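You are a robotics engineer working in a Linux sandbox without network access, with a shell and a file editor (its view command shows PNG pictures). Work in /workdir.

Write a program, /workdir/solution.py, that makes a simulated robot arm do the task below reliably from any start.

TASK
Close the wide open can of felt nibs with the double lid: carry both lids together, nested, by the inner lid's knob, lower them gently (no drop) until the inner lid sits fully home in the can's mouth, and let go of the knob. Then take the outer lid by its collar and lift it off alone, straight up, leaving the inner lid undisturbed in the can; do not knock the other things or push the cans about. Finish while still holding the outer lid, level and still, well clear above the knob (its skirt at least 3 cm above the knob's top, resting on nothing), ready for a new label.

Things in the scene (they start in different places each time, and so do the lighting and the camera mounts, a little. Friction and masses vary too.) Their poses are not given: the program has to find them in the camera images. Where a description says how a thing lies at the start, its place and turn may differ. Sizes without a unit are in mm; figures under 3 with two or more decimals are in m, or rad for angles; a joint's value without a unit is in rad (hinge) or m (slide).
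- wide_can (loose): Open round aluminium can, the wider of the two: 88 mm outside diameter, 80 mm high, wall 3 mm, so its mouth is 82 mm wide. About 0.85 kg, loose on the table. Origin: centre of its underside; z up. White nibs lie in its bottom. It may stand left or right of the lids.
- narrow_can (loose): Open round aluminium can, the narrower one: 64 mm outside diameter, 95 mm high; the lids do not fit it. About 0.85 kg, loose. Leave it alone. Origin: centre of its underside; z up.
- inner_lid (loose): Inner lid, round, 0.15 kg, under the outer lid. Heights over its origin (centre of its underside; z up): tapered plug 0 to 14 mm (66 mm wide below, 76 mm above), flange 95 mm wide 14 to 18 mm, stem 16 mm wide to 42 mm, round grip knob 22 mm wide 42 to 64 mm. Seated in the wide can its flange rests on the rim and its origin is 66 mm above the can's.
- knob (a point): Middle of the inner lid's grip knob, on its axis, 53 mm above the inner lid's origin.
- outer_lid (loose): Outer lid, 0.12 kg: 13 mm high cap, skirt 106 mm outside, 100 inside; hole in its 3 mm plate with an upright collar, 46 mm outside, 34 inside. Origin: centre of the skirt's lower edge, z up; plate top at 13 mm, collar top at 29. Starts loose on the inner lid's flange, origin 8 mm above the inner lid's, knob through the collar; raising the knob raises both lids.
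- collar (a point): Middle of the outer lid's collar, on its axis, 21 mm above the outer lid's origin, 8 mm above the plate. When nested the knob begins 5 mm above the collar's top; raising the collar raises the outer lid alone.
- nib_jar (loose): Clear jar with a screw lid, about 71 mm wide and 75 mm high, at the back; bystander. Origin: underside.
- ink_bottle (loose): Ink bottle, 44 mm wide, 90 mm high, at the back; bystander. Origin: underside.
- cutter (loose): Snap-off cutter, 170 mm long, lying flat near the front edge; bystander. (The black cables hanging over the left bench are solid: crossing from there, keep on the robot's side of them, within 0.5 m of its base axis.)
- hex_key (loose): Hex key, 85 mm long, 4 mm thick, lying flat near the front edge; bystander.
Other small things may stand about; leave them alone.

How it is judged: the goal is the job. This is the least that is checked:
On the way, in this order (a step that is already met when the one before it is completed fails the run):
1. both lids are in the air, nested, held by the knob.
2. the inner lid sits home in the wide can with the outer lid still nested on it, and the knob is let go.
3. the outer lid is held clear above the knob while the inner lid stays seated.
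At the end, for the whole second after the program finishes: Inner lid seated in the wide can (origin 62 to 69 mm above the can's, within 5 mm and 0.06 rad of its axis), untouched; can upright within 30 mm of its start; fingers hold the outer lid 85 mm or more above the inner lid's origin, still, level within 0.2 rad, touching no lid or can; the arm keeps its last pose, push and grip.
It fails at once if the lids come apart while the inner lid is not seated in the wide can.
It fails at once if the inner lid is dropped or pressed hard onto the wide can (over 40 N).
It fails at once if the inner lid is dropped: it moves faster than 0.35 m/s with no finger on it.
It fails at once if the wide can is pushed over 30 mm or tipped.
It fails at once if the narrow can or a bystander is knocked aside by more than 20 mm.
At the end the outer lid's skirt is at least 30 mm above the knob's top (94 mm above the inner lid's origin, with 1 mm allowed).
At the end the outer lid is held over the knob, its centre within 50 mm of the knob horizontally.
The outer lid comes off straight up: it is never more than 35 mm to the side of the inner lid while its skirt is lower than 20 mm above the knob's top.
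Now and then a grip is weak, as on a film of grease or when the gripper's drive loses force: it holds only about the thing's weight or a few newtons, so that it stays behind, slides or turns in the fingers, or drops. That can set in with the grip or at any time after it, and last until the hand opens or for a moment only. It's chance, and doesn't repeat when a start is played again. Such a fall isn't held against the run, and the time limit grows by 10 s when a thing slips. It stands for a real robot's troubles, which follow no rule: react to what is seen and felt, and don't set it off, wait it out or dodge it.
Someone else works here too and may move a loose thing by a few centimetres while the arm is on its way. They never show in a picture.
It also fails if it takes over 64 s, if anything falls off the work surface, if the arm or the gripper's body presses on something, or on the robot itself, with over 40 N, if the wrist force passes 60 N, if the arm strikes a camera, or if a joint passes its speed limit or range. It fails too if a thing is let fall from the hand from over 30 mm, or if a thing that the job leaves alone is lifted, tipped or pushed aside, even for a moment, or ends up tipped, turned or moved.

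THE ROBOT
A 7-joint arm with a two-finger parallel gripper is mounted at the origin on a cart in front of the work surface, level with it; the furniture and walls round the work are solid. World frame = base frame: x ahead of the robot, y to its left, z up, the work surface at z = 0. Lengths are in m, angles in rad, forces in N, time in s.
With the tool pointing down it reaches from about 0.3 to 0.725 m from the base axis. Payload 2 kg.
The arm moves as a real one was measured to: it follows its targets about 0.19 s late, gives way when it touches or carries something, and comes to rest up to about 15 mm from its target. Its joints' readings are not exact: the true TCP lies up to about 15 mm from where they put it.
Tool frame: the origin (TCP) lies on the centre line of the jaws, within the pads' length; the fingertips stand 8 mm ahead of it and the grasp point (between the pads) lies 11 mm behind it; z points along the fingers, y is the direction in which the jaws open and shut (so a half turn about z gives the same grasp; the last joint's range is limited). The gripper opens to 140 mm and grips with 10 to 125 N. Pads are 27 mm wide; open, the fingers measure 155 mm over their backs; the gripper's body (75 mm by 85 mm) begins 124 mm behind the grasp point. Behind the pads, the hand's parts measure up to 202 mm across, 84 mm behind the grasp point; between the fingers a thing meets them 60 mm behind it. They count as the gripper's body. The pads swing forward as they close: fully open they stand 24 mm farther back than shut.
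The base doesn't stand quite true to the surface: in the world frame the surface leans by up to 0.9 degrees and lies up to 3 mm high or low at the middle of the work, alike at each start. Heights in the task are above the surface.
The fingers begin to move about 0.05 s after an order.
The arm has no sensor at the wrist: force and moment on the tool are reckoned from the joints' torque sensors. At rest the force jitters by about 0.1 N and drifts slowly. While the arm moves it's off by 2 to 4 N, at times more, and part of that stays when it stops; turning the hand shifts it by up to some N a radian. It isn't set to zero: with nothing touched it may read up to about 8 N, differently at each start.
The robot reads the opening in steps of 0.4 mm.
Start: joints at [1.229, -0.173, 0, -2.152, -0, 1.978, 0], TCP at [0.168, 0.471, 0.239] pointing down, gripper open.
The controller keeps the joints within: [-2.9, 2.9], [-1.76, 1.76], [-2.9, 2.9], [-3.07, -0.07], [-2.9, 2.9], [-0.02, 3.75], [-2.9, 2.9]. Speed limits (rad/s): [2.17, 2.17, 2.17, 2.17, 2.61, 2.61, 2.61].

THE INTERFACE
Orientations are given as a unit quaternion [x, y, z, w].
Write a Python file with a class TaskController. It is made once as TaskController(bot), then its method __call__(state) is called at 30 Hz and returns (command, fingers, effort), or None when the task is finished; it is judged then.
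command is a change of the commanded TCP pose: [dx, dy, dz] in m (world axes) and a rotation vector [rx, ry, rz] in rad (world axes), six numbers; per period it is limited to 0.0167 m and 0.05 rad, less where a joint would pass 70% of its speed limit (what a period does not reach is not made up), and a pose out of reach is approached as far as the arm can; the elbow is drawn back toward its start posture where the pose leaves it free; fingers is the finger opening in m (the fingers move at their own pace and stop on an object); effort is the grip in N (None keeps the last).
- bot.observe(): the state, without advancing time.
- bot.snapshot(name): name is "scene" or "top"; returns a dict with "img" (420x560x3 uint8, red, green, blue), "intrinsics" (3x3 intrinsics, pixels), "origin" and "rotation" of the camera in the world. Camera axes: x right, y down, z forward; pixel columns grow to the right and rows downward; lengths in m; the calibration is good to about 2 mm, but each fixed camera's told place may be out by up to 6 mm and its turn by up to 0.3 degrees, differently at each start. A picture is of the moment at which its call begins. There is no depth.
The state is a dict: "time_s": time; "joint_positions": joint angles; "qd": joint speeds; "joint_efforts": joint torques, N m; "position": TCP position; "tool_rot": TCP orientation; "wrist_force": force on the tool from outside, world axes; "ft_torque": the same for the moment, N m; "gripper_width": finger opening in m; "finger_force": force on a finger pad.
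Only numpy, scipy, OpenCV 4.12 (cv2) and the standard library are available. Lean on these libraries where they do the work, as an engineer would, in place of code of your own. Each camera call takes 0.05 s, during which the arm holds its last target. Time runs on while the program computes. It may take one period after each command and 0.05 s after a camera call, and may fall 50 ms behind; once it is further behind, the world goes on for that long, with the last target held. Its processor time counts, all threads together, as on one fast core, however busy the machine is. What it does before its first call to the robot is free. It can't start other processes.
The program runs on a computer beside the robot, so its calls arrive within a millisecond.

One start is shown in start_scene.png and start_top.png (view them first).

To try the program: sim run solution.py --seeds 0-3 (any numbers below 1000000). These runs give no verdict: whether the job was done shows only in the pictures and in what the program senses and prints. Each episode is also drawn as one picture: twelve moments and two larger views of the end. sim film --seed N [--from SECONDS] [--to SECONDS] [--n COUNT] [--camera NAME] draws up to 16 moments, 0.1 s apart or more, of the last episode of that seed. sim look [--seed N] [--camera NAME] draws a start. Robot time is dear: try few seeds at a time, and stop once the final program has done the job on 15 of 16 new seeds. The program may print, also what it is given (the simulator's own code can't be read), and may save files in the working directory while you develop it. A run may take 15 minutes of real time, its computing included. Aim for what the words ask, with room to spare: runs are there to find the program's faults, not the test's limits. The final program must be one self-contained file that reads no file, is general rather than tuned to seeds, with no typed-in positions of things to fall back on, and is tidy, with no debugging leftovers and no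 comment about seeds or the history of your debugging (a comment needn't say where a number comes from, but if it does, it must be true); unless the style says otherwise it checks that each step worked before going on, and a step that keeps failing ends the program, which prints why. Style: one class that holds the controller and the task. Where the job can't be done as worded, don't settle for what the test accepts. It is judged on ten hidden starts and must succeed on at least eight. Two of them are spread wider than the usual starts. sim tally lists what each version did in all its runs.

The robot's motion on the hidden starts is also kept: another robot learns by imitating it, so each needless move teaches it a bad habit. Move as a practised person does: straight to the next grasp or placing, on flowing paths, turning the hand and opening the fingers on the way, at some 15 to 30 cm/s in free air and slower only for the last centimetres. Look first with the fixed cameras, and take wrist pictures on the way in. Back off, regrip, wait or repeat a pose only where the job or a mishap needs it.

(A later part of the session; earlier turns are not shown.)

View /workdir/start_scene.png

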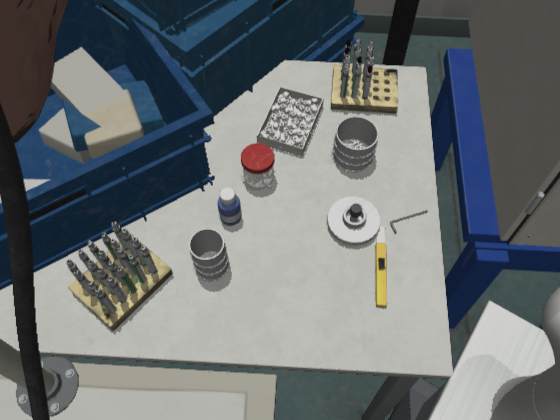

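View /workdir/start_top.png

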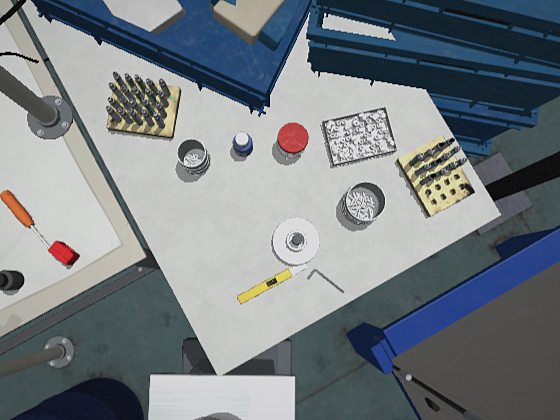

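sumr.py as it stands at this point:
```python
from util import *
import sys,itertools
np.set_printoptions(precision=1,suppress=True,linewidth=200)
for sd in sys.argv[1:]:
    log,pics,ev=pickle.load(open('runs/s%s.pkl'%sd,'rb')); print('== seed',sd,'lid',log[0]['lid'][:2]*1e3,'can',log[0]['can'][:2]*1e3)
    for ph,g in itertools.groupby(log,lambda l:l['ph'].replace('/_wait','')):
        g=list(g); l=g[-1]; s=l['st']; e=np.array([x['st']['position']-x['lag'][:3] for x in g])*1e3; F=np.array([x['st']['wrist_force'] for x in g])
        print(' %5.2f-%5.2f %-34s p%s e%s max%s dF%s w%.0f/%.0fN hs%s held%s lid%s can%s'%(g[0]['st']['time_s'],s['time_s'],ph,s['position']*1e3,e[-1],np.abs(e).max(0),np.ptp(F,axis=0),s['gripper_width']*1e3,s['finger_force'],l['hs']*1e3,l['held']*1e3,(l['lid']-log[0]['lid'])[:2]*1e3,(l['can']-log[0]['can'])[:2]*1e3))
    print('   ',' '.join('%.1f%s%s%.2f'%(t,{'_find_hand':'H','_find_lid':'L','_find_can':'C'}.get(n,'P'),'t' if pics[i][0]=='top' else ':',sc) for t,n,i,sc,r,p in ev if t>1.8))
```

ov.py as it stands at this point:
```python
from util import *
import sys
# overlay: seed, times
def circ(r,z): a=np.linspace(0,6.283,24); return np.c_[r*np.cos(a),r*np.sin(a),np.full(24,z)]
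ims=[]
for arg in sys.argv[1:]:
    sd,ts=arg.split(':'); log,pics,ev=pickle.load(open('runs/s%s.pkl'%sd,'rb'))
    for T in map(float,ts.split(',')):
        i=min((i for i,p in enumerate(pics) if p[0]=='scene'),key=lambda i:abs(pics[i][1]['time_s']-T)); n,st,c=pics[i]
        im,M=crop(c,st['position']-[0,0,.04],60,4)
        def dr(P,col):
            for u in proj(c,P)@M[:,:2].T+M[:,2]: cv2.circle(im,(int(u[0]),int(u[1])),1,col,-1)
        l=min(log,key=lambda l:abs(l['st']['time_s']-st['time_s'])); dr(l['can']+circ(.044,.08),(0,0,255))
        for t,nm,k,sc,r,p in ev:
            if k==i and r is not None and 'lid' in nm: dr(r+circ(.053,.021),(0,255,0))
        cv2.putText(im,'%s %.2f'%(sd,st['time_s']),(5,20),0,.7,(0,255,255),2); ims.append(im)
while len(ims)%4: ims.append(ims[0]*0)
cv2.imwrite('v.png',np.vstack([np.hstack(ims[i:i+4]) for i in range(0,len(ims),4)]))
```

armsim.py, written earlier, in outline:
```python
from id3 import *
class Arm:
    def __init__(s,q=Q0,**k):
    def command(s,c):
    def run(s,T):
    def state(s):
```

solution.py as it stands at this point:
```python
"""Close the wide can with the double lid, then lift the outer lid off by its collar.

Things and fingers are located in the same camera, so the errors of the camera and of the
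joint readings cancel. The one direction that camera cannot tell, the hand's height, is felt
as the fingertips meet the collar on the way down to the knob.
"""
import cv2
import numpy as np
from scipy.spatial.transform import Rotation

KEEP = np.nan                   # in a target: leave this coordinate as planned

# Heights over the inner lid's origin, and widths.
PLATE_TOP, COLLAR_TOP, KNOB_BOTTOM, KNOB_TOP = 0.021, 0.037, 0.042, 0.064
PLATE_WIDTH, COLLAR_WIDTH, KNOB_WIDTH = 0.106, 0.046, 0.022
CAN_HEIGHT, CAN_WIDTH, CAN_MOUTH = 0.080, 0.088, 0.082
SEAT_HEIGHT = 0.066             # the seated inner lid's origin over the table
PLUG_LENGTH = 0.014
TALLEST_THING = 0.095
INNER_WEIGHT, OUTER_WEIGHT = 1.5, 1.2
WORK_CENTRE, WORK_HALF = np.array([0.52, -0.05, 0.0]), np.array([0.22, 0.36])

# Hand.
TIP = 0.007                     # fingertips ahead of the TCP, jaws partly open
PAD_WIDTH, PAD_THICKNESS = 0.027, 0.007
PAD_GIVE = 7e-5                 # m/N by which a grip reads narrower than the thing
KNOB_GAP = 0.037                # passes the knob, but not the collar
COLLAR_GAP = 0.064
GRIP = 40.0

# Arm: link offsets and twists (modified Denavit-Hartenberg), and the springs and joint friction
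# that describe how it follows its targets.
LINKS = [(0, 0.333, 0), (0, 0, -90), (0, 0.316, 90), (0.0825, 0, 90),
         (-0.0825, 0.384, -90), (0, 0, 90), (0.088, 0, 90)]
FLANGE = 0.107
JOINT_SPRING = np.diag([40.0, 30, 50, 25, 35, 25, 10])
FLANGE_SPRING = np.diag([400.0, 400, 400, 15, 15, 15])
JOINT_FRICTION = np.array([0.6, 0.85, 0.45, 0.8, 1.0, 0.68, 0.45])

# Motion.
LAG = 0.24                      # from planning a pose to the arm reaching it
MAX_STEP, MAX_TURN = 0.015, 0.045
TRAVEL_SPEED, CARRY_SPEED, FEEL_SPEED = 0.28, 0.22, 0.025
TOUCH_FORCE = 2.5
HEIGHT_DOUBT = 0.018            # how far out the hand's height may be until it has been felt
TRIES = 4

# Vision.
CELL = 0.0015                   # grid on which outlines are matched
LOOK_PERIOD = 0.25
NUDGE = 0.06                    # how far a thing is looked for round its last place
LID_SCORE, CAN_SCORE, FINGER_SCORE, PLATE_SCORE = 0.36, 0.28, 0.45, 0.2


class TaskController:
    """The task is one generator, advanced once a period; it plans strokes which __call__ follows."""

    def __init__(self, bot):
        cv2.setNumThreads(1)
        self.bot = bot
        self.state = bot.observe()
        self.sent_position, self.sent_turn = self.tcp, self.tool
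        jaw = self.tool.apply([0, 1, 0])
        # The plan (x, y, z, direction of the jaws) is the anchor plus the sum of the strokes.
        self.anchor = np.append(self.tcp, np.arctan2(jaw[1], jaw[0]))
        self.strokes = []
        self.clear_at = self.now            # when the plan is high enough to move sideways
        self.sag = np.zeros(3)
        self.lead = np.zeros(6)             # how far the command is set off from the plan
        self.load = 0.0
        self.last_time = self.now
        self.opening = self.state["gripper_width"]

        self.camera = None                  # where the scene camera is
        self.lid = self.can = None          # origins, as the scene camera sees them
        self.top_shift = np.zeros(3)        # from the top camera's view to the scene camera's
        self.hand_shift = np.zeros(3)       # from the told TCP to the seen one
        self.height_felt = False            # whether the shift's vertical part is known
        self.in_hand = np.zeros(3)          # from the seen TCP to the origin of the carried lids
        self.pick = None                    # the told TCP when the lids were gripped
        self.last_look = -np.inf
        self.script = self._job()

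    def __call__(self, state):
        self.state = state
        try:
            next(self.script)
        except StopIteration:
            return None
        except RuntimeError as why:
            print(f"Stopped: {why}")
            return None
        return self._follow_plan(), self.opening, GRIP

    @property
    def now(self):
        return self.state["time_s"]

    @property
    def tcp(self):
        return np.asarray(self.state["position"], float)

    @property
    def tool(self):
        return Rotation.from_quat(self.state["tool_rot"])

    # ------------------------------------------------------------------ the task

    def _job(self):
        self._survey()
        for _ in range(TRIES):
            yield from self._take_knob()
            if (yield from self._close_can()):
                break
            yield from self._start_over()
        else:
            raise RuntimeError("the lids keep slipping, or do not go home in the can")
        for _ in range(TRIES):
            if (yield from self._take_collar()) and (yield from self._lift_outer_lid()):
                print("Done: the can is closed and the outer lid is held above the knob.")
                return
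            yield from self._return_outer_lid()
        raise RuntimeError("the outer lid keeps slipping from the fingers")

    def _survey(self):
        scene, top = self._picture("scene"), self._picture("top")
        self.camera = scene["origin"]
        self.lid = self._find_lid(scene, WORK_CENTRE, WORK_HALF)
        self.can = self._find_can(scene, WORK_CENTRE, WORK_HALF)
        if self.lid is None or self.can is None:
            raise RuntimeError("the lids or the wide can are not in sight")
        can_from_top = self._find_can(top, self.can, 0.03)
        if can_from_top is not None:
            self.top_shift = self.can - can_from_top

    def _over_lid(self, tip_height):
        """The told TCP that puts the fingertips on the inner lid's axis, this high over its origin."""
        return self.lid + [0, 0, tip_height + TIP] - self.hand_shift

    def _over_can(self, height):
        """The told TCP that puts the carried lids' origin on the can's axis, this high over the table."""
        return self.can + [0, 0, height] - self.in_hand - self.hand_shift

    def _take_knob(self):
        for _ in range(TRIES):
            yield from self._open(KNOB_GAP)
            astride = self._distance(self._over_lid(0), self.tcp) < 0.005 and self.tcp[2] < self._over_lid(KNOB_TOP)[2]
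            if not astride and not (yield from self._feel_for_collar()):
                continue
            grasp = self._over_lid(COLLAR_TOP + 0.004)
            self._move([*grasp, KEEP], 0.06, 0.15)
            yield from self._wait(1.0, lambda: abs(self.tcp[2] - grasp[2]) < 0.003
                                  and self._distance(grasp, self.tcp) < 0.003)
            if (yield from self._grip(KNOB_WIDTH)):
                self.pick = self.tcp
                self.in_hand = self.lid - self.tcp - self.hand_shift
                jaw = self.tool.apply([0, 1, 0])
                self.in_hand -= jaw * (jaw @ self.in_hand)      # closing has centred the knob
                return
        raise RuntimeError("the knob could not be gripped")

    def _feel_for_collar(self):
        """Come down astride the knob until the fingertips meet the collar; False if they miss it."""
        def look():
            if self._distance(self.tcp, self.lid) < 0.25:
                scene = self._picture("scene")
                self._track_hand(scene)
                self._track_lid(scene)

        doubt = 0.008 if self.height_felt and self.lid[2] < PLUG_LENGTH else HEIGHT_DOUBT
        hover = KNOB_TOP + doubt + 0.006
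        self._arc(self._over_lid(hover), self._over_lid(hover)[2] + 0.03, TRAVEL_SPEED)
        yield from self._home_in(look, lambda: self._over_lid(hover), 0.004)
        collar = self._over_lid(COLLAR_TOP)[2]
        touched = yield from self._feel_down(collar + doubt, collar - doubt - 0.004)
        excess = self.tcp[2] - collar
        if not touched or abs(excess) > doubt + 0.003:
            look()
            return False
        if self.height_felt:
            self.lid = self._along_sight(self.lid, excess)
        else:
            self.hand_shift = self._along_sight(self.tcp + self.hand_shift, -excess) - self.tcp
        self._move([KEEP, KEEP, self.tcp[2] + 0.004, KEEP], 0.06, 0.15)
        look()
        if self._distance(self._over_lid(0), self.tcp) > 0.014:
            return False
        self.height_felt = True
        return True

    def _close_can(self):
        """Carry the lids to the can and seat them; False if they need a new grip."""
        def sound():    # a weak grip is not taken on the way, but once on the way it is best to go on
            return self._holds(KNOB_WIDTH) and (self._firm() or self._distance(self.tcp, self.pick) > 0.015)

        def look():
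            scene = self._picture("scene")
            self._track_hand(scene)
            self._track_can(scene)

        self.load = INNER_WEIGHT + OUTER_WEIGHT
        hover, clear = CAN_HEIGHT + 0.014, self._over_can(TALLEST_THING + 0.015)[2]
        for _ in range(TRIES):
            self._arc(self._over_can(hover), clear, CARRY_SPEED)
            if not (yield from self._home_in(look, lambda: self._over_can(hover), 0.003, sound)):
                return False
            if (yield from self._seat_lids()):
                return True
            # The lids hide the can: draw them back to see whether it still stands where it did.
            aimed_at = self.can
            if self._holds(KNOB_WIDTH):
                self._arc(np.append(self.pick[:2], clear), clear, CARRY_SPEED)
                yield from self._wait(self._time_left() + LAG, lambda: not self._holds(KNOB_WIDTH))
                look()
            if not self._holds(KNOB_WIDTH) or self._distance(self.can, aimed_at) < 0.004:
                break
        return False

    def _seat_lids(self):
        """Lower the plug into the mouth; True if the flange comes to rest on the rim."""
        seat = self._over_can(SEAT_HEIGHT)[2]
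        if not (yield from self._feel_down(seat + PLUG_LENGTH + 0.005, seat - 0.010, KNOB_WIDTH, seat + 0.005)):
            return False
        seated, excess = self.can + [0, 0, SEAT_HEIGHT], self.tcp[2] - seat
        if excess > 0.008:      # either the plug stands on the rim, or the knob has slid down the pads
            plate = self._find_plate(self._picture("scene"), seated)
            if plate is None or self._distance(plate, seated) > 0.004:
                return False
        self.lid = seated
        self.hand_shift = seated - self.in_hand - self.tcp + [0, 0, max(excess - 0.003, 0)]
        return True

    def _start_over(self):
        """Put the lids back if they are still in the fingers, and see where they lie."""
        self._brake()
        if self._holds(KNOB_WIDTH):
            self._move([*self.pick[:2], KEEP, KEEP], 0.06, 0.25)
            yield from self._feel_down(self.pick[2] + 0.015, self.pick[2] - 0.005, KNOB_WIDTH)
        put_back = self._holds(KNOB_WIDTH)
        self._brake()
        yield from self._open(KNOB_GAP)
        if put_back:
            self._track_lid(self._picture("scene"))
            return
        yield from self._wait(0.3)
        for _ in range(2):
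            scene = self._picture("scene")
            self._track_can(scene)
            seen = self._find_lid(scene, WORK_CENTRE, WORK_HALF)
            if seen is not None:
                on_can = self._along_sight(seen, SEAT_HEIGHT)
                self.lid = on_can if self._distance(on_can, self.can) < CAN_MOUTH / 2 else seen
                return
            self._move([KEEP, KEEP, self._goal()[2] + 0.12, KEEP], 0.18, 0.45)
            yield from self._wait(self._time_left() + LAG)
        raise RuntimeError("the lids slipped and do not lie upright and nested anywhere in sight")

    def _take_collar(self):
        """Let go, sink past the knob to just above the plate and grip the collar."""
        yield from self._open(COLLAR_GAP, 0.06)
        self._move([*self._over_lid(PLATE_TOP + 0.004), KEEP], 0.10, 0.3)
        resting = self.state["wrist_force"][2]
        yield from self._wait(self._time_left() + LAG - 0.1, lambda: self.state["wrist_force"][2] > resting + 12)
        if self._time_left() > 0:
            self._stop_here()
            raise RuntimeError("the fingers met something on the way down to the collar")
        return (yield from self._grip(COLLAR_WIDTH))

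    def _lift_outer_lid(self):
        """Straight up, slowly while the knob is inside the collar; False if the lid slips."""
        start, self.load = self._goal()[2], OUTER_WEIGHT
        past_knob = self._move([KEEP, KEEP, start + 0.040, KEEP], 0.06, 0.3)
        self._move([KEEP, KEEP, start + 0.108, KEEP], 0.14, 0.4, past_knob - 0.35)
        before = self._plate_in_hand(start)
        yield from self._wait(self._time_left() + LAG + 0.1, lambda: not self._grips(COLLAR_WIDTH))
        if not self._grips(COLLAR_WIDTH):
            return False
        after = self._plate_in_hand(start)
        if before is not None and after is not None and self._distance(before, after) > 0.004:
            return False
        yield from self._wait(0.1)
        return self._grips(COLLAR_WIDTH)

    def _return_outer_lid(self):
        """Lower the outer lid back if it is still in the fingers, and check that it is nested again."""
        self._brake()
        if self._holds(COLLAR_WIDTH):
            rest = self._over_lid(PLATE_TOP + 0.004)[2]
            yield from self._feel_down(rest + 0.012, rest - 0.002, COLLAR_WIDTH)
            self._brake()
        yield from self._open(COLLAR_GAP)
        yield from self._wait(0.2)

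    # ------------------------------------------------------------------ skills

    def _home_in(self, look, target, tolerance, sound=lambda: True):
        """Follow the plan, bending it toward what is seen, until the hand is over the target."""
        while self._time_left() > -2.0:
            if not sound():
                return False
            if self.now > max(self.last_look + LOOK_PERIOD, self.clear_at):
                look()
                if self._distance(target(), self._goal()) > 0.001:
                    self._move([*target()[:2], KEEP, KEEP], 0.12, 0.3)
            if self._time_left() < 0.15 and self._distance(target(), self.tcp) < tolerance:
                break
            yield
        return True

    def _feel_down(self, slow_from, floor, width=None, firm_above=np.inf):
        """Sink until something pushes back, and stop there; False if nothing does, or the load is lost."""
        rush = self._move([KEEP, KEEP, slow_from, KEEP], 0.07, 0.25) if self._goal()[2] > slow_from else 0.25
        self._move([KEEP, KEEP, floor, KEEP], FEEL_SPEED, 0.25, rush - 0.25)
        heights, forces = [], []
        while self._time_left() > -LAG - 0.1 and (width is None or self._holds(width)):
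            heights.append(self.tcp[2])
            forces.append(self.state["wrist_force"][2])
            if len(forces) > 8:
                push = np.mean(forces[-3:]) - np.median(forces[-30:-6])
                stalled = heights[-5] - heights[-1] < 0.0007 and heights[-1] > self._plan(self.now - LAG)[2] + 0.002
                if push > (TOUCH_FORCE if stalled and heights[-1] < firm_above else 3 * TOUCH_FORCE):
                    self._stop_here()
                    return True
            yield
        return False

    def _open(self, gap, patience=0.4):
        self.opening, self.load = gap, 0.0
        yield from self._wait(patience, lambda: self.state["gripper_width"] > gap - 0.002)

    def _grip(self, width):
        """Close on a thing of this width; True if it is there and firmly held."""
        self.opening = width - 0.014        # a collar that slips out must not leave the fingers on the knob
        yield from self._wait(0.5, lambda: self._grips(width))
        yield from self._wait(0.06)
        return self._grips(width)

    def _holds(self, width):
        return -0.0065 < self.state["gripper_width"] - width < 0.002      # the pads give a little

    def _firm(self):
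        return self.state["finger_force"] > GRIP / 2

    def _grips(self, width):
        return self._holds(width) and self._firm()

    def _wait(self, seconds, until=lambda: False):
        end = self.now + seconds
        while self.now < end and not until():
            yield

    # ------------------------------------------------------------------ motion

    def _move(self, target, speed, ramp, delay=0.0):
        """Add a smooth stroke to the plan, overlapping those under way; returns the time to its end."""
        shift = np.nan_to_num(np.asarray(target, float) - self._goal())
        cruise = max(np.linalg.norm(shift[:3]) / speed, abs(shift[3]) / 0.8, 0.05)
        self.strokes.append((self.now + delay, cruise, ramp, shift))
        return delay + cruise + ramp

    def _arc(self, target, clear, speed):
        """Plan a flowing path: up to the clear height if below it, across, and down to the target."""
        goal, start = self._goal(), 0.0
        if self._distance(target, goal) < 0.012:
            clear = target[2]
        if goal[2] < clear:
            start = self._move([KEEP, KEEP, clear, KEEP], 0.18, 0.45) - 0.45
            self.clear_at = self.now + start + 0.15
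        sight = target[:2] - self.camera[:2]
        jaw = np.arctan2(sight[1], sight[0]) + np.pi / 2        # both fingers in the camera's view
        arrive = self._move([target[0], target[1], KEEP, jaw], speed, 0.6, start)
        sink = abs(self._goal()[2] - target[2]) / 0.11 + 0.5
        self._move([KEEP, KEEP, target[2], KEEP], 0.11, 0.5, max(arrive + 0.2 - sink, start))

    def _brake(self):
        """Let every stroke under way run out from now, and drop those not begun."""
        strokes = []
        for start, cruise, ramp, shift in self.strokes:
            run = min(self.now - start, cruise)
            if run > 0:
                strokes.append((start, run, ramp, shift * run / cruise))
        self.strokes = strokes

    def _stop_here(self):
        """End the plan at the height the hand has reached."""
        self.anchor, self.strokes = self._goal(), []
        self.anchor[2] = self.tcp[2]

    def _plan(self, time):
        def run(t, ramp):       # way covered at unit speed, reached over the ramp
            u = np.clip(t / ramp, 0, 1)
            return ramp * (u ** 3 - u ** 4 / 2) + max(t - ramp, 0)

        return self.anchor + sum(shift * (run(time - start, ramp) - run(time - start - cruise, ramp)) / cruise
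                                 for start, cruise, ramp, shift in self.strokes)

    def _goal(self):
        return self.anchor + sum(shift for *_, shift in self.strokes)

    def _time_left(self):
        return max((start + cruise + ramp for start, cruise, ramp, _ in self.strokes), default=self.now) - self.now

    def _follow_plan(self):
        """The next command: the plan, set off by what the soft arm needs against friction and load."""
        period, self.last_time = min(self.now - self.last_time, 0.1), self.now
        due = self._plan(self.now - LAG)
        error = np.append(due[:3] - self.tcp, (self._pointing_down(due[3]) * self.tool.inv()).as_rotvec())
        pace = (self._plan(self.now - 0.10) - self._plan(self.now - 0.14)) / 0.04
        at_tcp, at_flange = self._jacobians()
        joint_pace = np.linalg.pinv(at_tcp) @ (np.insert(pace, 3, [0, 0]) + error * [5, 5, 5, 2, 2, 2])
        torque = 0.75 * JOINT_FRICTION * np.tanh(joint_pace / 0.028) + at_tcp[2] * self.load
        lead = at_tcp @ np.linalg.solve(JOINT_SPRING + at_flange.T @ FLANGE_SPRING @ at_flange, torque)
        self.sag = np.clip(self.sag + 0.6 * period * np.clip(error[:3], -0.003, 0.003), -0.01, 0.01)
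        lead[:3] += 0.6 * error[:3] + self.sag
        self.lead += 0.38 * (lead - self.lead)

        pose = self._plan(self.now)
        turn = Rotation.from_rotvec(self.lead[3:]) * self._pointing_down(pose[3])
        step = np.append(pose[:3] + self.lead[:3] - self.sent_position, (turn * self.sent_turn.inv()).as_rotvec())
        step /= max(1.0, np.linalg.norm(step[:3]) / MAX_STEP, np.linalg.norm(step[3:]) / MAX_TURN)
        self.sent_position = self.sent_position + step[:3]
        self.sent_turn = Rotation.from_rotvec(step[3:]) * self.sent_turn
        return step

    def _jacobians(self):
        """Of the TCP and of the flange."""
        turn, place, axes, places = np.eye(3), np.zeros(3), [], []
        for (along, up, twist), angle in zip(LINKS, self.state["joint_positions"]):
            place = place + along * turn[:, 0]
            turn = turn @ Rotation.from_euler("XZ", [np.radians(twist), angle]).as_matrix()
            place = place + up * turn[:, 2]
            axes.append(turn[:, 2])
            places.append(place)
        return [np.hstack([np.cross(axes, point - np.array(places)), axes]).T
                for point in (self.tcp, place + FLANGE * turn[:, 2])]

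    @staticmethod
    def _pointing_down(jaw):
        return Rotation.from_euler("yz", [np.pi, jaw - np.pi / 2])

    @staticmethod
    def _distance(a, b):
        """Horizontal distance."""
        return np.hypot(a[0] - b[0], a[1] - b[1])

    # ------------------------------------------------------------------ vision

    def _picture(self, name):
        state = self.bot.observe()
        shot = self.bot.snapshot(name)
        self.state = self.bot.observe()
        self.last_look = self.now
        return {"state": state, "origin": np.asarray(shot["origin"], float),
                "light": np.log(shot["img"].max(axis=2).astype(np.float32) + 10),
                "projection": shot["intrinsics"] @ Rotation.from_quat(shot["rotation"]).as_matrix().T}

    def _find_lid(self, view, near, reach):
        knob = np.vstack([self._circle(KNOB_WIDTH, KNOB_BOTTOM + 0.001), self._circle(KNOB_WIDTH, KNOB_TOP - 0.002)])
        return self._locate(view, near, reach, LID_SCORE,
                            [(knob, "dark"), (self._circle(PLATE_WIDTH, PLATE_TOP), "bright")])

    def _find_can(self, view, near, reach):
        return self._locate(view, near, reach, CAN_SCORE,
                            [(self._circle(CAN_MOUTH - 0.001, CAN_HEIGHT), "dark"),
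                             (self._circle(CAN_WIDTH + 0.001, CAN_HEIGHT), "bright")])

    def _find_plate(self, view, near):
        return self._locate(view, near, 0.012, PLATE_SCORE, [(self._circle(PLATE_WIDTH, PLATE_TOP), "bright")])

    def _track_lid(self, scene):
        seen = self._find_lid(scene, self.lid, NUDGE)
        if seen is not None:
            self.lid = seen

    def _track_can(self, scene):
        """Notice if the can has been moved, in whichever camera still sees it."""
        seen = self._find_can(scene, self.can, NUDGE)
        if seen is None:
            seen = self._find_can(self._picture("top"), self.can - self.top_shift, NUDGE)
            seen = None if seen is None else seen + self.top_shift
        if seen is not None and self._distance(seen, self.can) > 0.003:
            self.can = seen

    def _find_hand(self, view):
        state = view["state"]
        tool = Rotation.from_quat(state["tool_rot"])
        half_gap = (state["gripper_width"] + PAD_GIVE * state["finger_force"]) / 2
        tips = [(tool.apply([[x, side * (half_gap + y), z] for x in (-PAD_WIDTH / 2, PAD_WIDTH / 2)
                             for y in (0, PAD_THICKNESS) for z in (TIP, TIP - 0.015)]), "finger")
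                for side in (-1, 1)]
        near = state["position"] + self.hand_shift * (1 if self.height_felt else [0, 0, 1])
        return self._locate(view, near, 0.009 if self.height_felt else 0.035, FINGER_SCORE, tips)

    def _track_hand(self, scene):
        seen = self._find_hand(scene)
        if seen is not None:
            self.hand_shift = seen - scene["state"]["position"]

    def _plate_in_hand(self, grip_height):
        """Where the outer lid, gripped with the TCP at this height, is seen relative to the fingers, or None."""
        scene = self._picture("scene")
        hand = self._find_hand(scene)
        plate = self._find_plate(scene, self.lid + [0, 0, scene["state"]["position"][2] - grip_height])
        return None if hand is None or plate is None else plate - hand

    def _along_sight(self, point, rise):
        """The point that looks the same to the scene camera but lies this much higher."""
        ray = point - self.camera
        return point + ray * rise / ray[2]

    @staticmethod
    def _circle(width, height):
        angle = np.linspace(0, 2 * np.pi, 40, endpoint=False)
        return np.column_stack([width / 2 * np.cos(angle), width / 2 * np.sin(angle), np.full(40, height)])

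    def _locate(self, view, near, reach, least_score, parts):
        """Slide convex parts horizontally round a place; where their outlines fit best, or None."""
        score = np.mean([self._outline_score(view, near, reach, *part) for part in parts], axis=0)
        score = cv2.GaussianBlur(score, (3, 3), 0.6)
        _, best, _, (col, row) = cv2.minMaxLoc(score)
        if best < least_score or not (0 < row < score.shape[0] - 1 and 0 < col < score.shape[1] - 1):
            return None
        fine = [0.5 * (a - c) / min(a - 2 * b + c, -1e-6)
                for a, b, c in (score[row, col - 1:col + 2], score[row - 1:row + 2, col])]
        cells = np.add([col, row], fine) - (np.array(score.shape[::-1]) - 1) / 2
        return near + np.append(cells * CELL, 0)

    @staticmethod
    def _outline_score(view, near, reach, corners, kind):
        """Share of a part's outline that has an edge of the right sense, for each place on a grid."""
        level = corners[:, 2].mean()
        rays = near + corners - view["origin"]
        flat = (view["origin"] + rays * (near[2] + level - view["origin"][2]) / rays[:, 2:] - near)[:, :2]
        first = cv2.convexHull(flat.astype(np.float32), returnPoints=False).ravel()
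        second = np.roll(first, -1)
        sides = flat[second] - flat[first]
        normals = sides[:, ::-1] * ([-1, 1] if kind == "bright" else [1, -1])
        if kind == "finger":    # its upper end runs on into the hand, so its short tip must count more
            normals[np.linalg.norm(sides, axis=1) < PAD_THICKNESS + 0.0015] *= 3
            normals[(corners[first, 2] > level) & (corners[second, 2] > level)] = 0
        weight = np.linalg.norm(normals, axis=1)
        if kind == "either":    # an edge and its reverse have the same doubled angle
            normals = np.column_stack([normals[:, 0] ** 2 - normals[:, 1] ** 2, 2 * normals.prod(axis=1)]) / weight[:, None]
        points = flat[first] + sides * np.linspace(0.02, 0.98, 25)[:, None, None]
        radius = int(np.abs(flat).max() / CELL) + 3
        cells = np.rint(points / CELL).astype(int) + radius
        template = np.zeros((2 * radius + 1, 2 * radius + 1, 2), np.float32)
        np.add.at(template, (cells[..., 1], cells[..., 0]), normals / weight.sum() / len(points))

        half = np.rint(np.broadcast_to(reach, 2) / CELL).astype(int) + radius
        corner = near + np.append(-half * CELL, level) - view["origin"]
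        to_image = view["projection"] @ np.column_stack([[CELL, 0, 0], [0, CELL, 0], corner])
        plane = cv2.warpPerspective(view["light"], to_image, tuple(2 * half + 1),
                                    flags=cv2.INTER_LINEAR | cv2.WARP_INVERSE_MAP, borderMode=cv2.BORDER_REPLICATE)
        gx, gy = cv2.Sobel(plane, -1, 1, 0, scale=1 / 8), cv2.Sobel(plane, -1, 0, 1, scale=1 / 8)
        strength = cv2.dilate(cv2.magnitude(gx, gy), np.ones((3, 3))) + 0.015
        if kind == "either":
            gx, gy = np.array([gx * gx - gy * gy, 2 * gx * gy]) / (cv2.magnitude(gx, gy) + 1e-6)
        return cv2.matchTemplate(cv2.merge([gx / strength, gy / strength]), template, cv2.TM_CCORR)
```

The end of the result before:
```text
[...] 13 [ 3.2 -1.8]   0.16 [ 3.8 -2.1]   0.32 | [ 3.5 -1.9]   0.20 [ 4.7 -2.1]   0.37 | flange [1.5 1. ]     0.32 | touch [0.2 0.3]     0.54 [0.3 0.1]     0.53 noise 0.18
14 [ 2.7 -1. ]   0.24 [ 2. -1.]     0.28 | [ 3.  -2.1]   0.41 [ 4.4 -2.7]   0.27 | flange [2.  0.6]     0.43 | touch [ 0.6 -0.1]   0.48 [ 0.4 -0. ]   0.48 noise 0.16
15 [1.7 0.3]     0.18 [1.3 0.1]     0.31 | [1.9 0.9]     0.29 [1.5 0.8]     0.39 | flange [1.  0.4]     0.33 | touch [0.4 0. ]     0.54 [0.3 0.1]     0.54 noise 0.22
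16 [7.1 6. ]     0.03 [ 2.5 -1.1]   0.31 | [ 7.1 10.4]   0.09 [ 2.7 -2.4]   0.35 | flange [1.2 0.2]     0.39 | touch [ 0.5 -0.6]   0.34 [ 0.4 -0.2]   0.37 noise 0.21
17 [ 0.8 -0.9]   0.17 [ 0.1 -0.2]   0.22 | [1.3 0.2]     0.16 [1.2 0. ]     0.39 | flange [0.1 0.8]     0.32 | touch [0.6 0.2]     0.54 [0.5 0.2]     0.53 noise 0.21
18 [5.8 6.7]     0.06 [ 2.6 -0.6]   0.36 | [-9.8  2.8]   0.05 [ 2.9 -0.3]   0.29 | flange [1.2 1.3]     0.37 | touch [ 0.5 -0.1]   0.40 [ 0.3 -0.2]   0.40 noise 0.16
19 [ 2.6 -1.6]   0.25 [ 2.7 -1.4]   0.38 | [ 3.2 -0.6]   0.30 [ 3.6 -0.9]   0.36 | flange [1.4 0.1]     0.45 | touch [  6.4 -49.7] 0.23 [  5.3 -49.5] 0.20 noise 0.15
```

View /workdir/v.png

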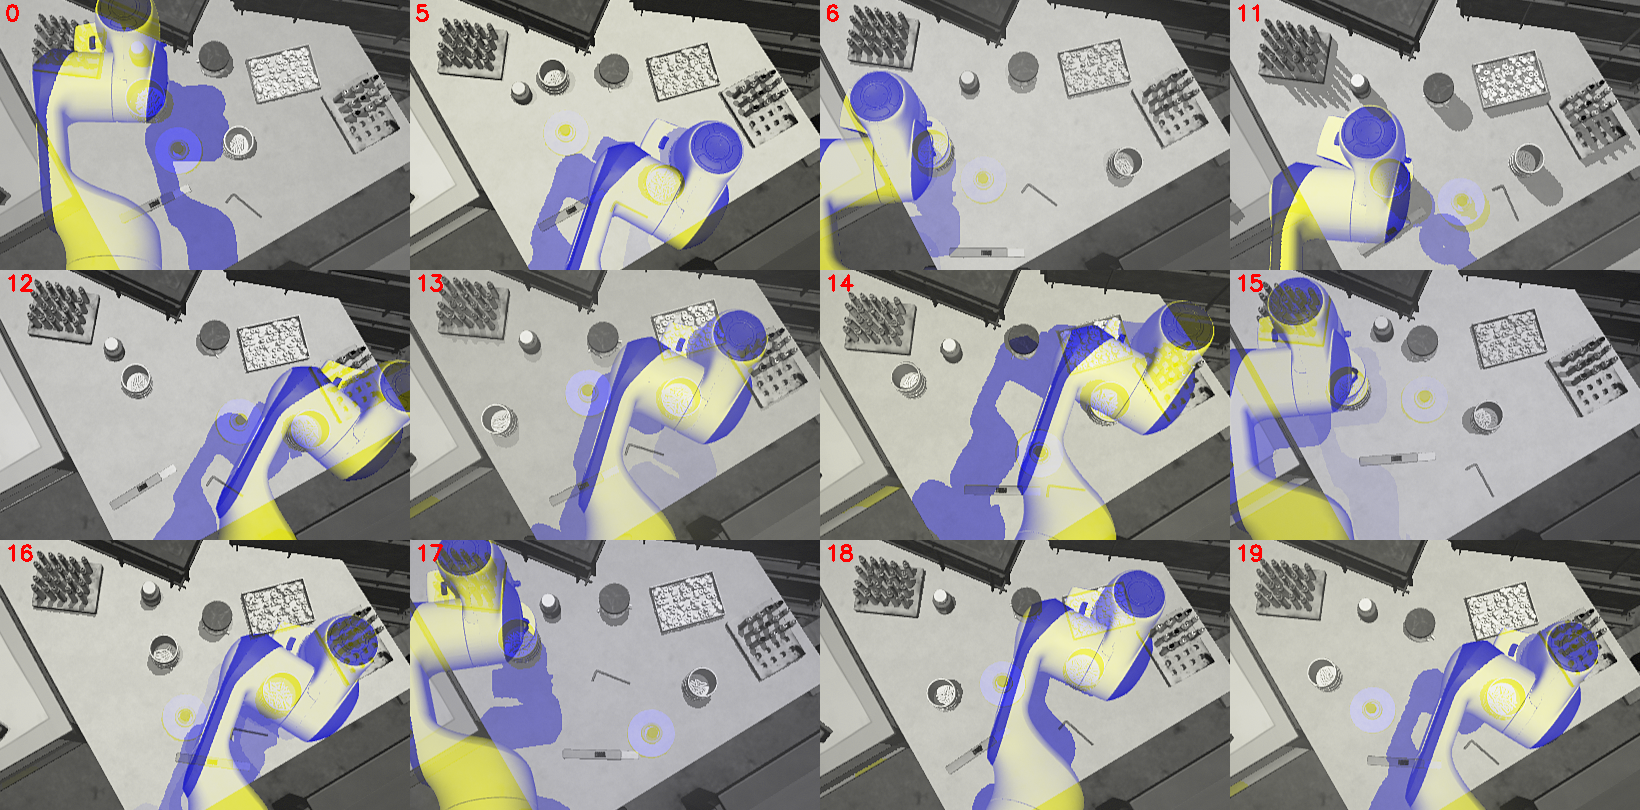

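```bash
cd /workdir; python3 sumr.py 19 17 15 | grep -v '^ *[0-9.]*- *[0-9]'; python3 ov.py 19:2.0,2.3,2.7,4.4
```

View /workdir/v.png

```text
== seed 19 lid [458.    5.6] can [ 477.  -296.7]
    2.0H:0.52 2.0L:0.21 2.3H:0.58 2.3L:0.30 2.7H:0.67 2.7L:0.52 4.4H:0.23 4.4L:0.23 5.9H:0.54 5.9C:0.06 5.9Ct0.51 6.3H:0.51 6.3C:0.06 6.3Ct0.51 6.6H:0.60 6.6C:0.08 6.7Ct0.51 7.0H:0.58 7.0C:0.17 7.0Ct0.50 7.4H:0.58 7.4C:0.14 7.4Ct0.08 7.7H:0.62 7.7C:0.13 7.8Ct0.08 10.2H:0.66 10.2P:0.25 12.1H:0.68 12.1P:0.30
== seed 17 lid [ 396.6 -208.2] can [605.5  83.8]
    2.3H:0.55 2.3L:0.27 2.6H:0.58 2.6L:0.27 3.0H:0.62 3.0L:0.59 3.3H:0.66 3.3L:0.57 3.6H:0.64 3.6L:0.55 5.1H:0.69 5.1L:0.55 6.6H:0.61 6.6C:0.50 6.9H:0.61 6.9C:0.50 7.2H:0.58 7.2C:0.50 7.6H:0.56 7.6C:0.50 7.9H:0.61 7.9C:0.50 8.2H:0.61 8.2C:0.52 8.5H:0.57 8.5C:0.22 8.6Ct0.11 11.2H:0.51 11.2P:0.18 13.0H:0.62 13.0P:0.17
== seed 15 lid [ 546.1 -105.7] can [569.1  62. ]
    2.2H:0.63 2.2L:0.27 2.5H:0.58 2.5L:0.24 2.9H:0.64 2.9L:0.55 3.2H:0.69 3.2L:0.58 5.0H:0.66 5.0L:0.54 6.5H:0.58 6.5C:0.38 6.8H:0.57 6.8C:0.39 7.1H:0.57 7.1C:0.38 7.4H:0.56 7.4C:0.18 7.5Ct0.08 7.8H:0.57 7.8C:0.18 7.8Ct0.12 10.5H:0.57 10.5P:0.18 12.3H:0.64 12.3P:0.29
```

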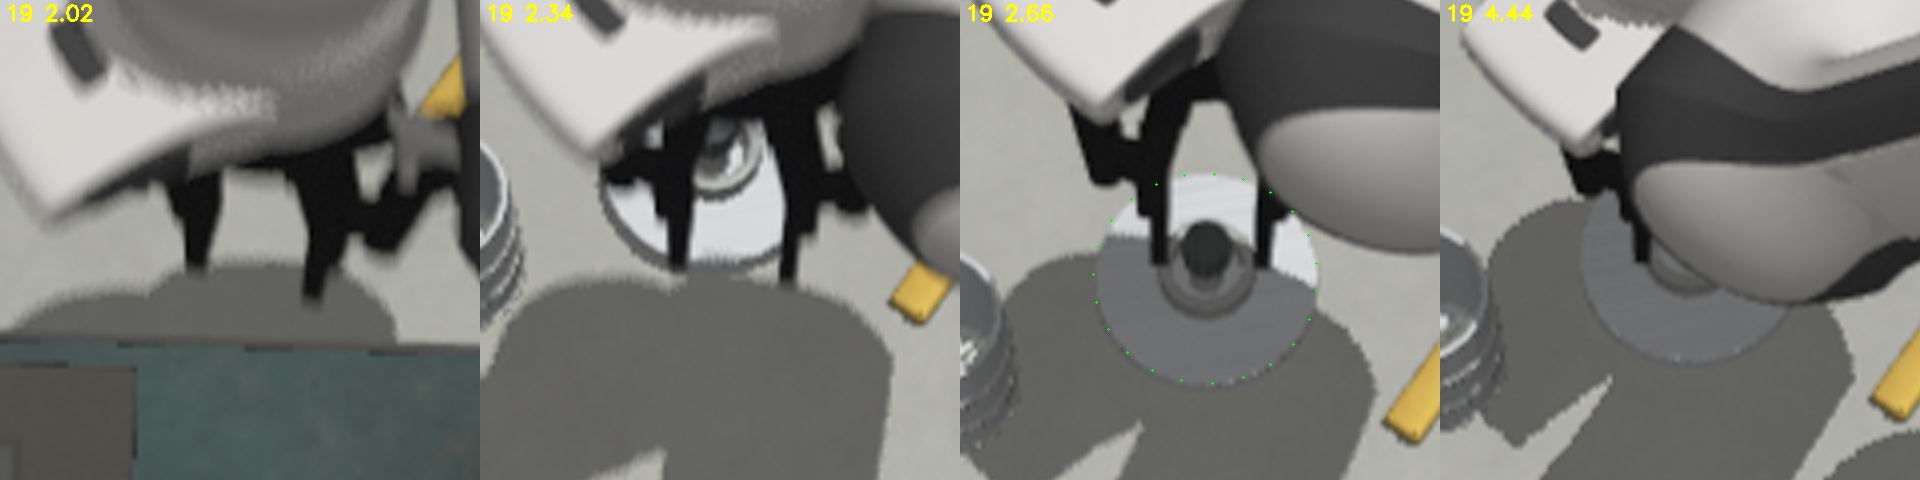

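```bash
cd /workdir; python3 - <<'E'
s=open('solution.py').read()
def rep(a,b):
    global s
    assert s.count(a)==1,(s.count(a),a)
    s=s.replace(a,b)
def sect(a,b,new):
    global s
    i=s.index(a); j=s.index(b,i); s=s[:i]+new+s[j:]
sect('    def _take_knob','    def _close_can','''    def _take_knob(self):
        for _ in range(TRIES):
            yield from self._open(KNOB_GAP, 0.4 if self._holds(KNOB_WIDTH) else 0.0)
            trusted_shift = self.hand_shift
            astride = self._distance(self._over_lid(0), self.tcp) < 0.006 and self.tcp[2] < self._over_lid(KNOB_TOP)[2]
            if astride or (yield from self._feel_for_collar()):
                grasp = self._over_lid(COLLAR_TOP + 0.004)
                self._move([*grasp, KEEP], 0.06, 0.15)
                yield from self._wait(1.0, lambda: abs(self.tcp[2] - grasp[2]) < 0.003
                                      and self._distance(grasp, self.tcp) < 0.003)
                if (yield from self._grip(KNOB_WIDTH)):
                    self.pick, self.height_felt = self.tcp, True
                    self.in_hand = self.lid - self.tcp - self.hand_shift
                    jaw = self.tool.apply([0, 1, 0])
                    self.in_hand -= jaw * (jaw @ self.in_hand)      # closing has centred the knob
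                    return
                if self._holds(KNOB_WIDTH):     # the right place but a weak grip
                    continue
                yield from self._open(COLLAR_GAP)
            self.hand_shift = trusted_shift
            yield from self._search_for_lids()
        raise RuntimeError("the knob could not be gripped")

    def _feel_for_collar(self):
        """Come down astride the knob until the fingertips meet the collar; False if they miss it."""
        def look():
            if self._distance(self.tcp, self.lid) < 0.22:
                scene = self._picture("scene")
                self._track_hand(scene)
                self.lid = self._track(self._find_lid, scene, self.lid)

        doubt = 0.008 if self.height_felt and self.lid[2] < PLUG_LENGTH else HEIGHT_DOUBT
        hover = KNOB_TOP + doubt + 0.006
        self._arc(self._over_lid(hover), self._over_lid(hover)[2] + 0.03, TRAVEL_SPEED)
        yield from self._home_in(look, lambda: self._over_lid(hover))
        collar = self._over_lid(COLLAR_TOP)[2]
        touched = yield from self._feel_down(collar + doubt, collar - doubt - 0.004)
        excess = self.tcp[2] - collar
        if not touched or abs(excess) > doubt + 0.003:
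            return False
        if self.height_felt:
            self.lid = self._along_sight(self.lid, excess)
        else:
            self.hand_shift = self._along_sight(self.tcp + self.hand_shift, -excess) - self.tcp
        self._move([KEEP, KEEP, self.tcp[2] + 0.004, KEEP], 0.06, 0.15)
        scene = self._picture("scene")
        self._track_hand(scene)
        seen = self._find_lid(scene, self.lid, NUDGE)
        if seen is not None:
            self.lid = seen
        return self._distance(self._over_lid(0), self.tcp) < 0.014

    def _search_for_lids(self):
        """Find the lids anew, on the can or on the table, raising the hand if it is in the way."""
        for height in (0.13, 0.26):
            if self._goal()[2] < height:
                self._move([KEEP, KEEP, height, KEEP], 0.18, 0.45)
            yield from self._wait(max(self._time_left(), 0.1) + LAG)
            scene = self._picture("scene")
            self.can = self._track(self._find_can, scene, self.can)
            for near, reach in ((self.can + [0, 0, SEAT_HEIGHT], 0.03), (WORK_CENTRE, WORK_HALF)):
                seen = self._find_lid(scene, near, reach)
                if seen is not None:
                    self.lid = seen
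                    return
        raise RuntimeError("the lids do not lie upright and nested anywhere in sight")

''')
rep('''            self._track_can(scene)

        self.load''','''            self.can = self._track(self._find_can, scene, self.can)

        self.load''')
rep('lambda: self._over_can(hover), 0.003, sound','lambda: self._over_can(hover), sound')
rep('''seat - 0.010, KNOB_WIDTH, seat + 0.005)):''','''seat - 0.010, KNOB_WIDTH, on_taper)):''')
rep('''        seat = self._over_can(SEAT_HEIGHT)[2]
''','''        seat = self._over_can(SEAT_HEIGHT)[2]
        on_taper = (seat + 0.005, seat + 0.010)
''')
sect('        if put_back:','    def _take_collar','''        if not put_back:
            yield from self._search_for_lids()

''')
rep('KEEP], 0.10, 0.3)\n        resting','KEEP], 0.09, 0.3)\n        resting')
sect('        before = self._plate_in_hand','    # ------------------------------------------------------------------ skills','''        before = self._plate_in_hand(self._picture("scene"), start)
        yield from self._wait(self._time_left() + LAG + 0.1, lambda: not self._grips(COLLAR_WIDTH))
        if not self._grips(COLLAR_WIDTH):
            return False
        scene = self._picture("scene")
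        after = self._plate_in_hand(scene, start)
        if before is not None and after is not None and self._distance(before, after) > 0.0045:
            return False
        flange = self._locate(scene, self.lid, 0.012, PLATE_SCORE, [(self._circle(FLANGE_WIDTH, FLANGE_TOP), "either")])
        if flange is None or self._distance(flange, self.can) > 0.007:
            raise RuntimeError("the outer lid is off, but the inner lid is not seen sitting in the can")
        return self._grips(COLLAR_WIDTH)

    def _return_outer_lid(self):
        """Lower the outer lid back over the knob if it is still in the fingers, and open them."""
        self._brake()
        if self._holds(COLLAR_WIDTH):
            rest = self._over_lid(PLATE_TOP + 0.004)[2]
            yield from self._feel_down(rest + 0.012, rest - 0.002, COLLAR_WIDTH)
            self._brake()
        yield from self._open(COLLAR_GAP)

''')
sect('    def _home_in','    def _feel_down','''    def _home_in(self, look, target, sound=lambda: True):
        """Follow the plan, bending it toward what is seen, until it is time to go on down; False on a mishap."""
        while self._time_left() > -1.0:
            if not sound():
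                return False
            if self.now > max(self.last_look + LOOK_PERIOD, self.clear_at):
                look()
                if self._distance(target(), self._goal()) > 0.001:
                    self._move([*target()[:2], KEEP, KEEP], 0.10, 0.25)
            if self._time_left() < 0.35 and self._distance(target(), self.tcp) < 0.015:
                break
            yield
        return True

''')
rep('width=None, firm_above=np.inf):\n        """Sink until something pushes back, and stop there; False if nothing does, or the load is lost."""',
    'width=None, press=(0, 0)):\n        """Sink until something pushes back, and stop there; False if nothing does, or the load is lost.\n\n        Between the two heights in `press` only a firm push counts.\n        """')
rep('stalled and heights[-1] < firm_above else','stalled and not press[0] < heights[-1] < press[1] else')
rep('speed, 0.6, start)','speed, 0.8, start - 0.08 if start else 0.0)')
sect('    def _find_lid','    def _find_hand','''    def _find_lid(self, view, near, reach):
        knob = np.vstack([self._circle(KNOB_WIDTH, KNOB_BOTTOM + 0.001), self._circle(KNOB_WIDTH, KNOB_TOP - 0.002)])
        return self._locate(view, near, reach, LID_SCORE,
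                            [(knob, "dark"), (self._circle(PLATE_WIDTH, PLATE_TOP), "either")])

    def _find_can(self, view, near, reach):
        return self._locate(view, near, reach, CAN_SCORE,
                            [(self._circle(CAN_MOUTH - 0.001, CAN_HEIGHT), "dark"),
                             (self._circle(CAN_WIDTH + 0.001, CAN_HEIGHT), "bright")])

    def _find_plate(self, view, near):
        plate = self._circle(PLATE_WIDTH, PLATE_TOP)
        cap = np.vstack([plate, self._circle(PLATE_WIDTH, SKIRT_BOTTOM)])
        return self._locate(view, near, 0.012, PLATE_SCORE, [(plate, "either"), (cap, "either")])

    def _track(self, find, scene, place):
        """A thing's place, renewed if it has been moved, from whichever camera still sees it."""
        seen = find(scene, place, NUDGE)
        if seen is None:
            seen = find(self._picture("top"), place - self.top_shift, NUDGE)
            seen = None if seen is None else seen + self.top_shift
        return place if seen is None or self._distance(seen, place) < 0.003 else seen

''')
rep('def _plate_in_hand(self, grip_height):','def _plate_in_hand(self, scene, grip_height):')
rep('''or None."""
        scene = self._picture("scene")
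''','''or None."""
''')
rep('''PLATE_TOP, COLLAR_TOP, KNOB_BOTTOM, KNOB_TOP = 0.021, 0.037, 0.042, 0.064
PLATE_WIDTH, COLLAR_WIDTH, KNOB_WIDTH = 0.106, 0.046, 0.022''','''SKIRT_BOTTOM, FLANGE_TOP, PLATE_TOP = 0.008, 0.018, 0.021
COLLAR_TOP, KNOB_BOTTOM, KNOB_TOP = 0.037, 0.042, 0.064
FLANGE_WIDTH, PLATE_WIDTH, COLLAR_WIDTH, KNOB_WIDTH = 0.095, 0.106, 0.046, 0.022''')
s=s.replace('FLANGE = 0.107','WRIST_LENGTH = 0.107').replace('FLANGE_SPRING','WRIST_SPRING').replace('place + FLANGE *','place + WRIST_LENGTH *').replace('at_flange','at_wrist').replace('"""Of the TCP and of the flange."""','"""Of the TCP and of the end of the wrist."""')
open('solution.py','w').write(s)
E
cat > flow.py <<'E'
from armsim import *
import solution as so
np.set_printoptions(precision=1)
PA=pickle.load(open('arm5.pkl','rb'))
class B:
    def observe(s): return dict(s.a.state(),wrist_force=np.zeros(3),finger_force=40,gripper_width=.02)
class C(so.TaskController):
    def _picture(s,n): s.bot.a.run(.05); s.state=s.bot.observe(); s.last_look=s.now
    def _track_hand(s,sc): s.hand_shift=np.array([-.004,.007,0])+s.rng.normal(size=3)*[.0007,.0007,0]
    def _track(s,f,sc,p): return p
    def _job(s):
        s.camera=np.array([.25,.36,1]); s.rng=np.random.default_rng(0)
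        yield from s._feel_for_collar(); s._move([np.nan,np.nan,.052,np.nan],.06,.2); yield from s._wait(1); s.pick=s.tcp; s.in_hand=np.array([0,0,-.048]); s.bot.a.load=2.65; s.mark=s.now
        s._holds=lambda w:True; s._firm=lambda:True
        g=s._close_can(); s._seat=s._seat_lids
        def seat(): yield from s._seat(); return True
        s._seat_lids=seat; yield from g
rows=[]
for L,Cn in(((.51,-.06),(.62,.01)),((.6,-.1),(.5,.13)),((.43,-.05),(.45,-.25))):
    b=B(); b.a=Arm(**PA); c=C(b); c.lid=np.r_[L,0]; c.can=np.r_[Cn,0]; o=[]
    while (r:=c(b.observe())) is not None:
        b.a.command(r[0]); b.a.run(1/30); p=b.a.state()['position']+c.hand_shift; car=hasattr(c,'mark')
        o.append(np.r_[b.a.t,p,np.hypot(*(p-(c.can if car else c.lid))[:2]),car,np.hypot(*(p-c.lid)[:2])])
    o=np.array(o); v=np.gradient(o[:,1:4],o[:,0],axis=0)
    a=o[(o[:,5]==0)&(o[:,3]<.083)&(o[:,3]>.04)]; k=o[(o[:,5]==1)&(o[:,3]<.135)&(o[:,3]>.11)&(o[:,4]<.05)]; m=o[(o[:,5]==1)&(o[:,6]>.012)][0]
    print('xy at knob %.1f  at can %.1f  lid height when 12 mm aside %.0f'%(a[:,4].max()*1e3,k[:,4].max()*1e3,m[3]*1e3-52))
    T=np.linspace(0,11,600); f=lambda y:np.interp(T,o[:,0],y); rows.append((f(v[:,2]),f(np.hypot(v[:,0],v[:,1])),f(o[:,4]*10)))
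plot(rows,T,.3,h=300)
E
python3 flow.py
```

View /workdir/v.png

```text
xy at knob 1.8  at can 1.4  lid height when 12 mm aside 108
xy at knob 3.3  at can 2.1  lid height when 12 mm aside 107
xy at knob 2.5  at can 1.1  lid height when 12 mm aside 101
```

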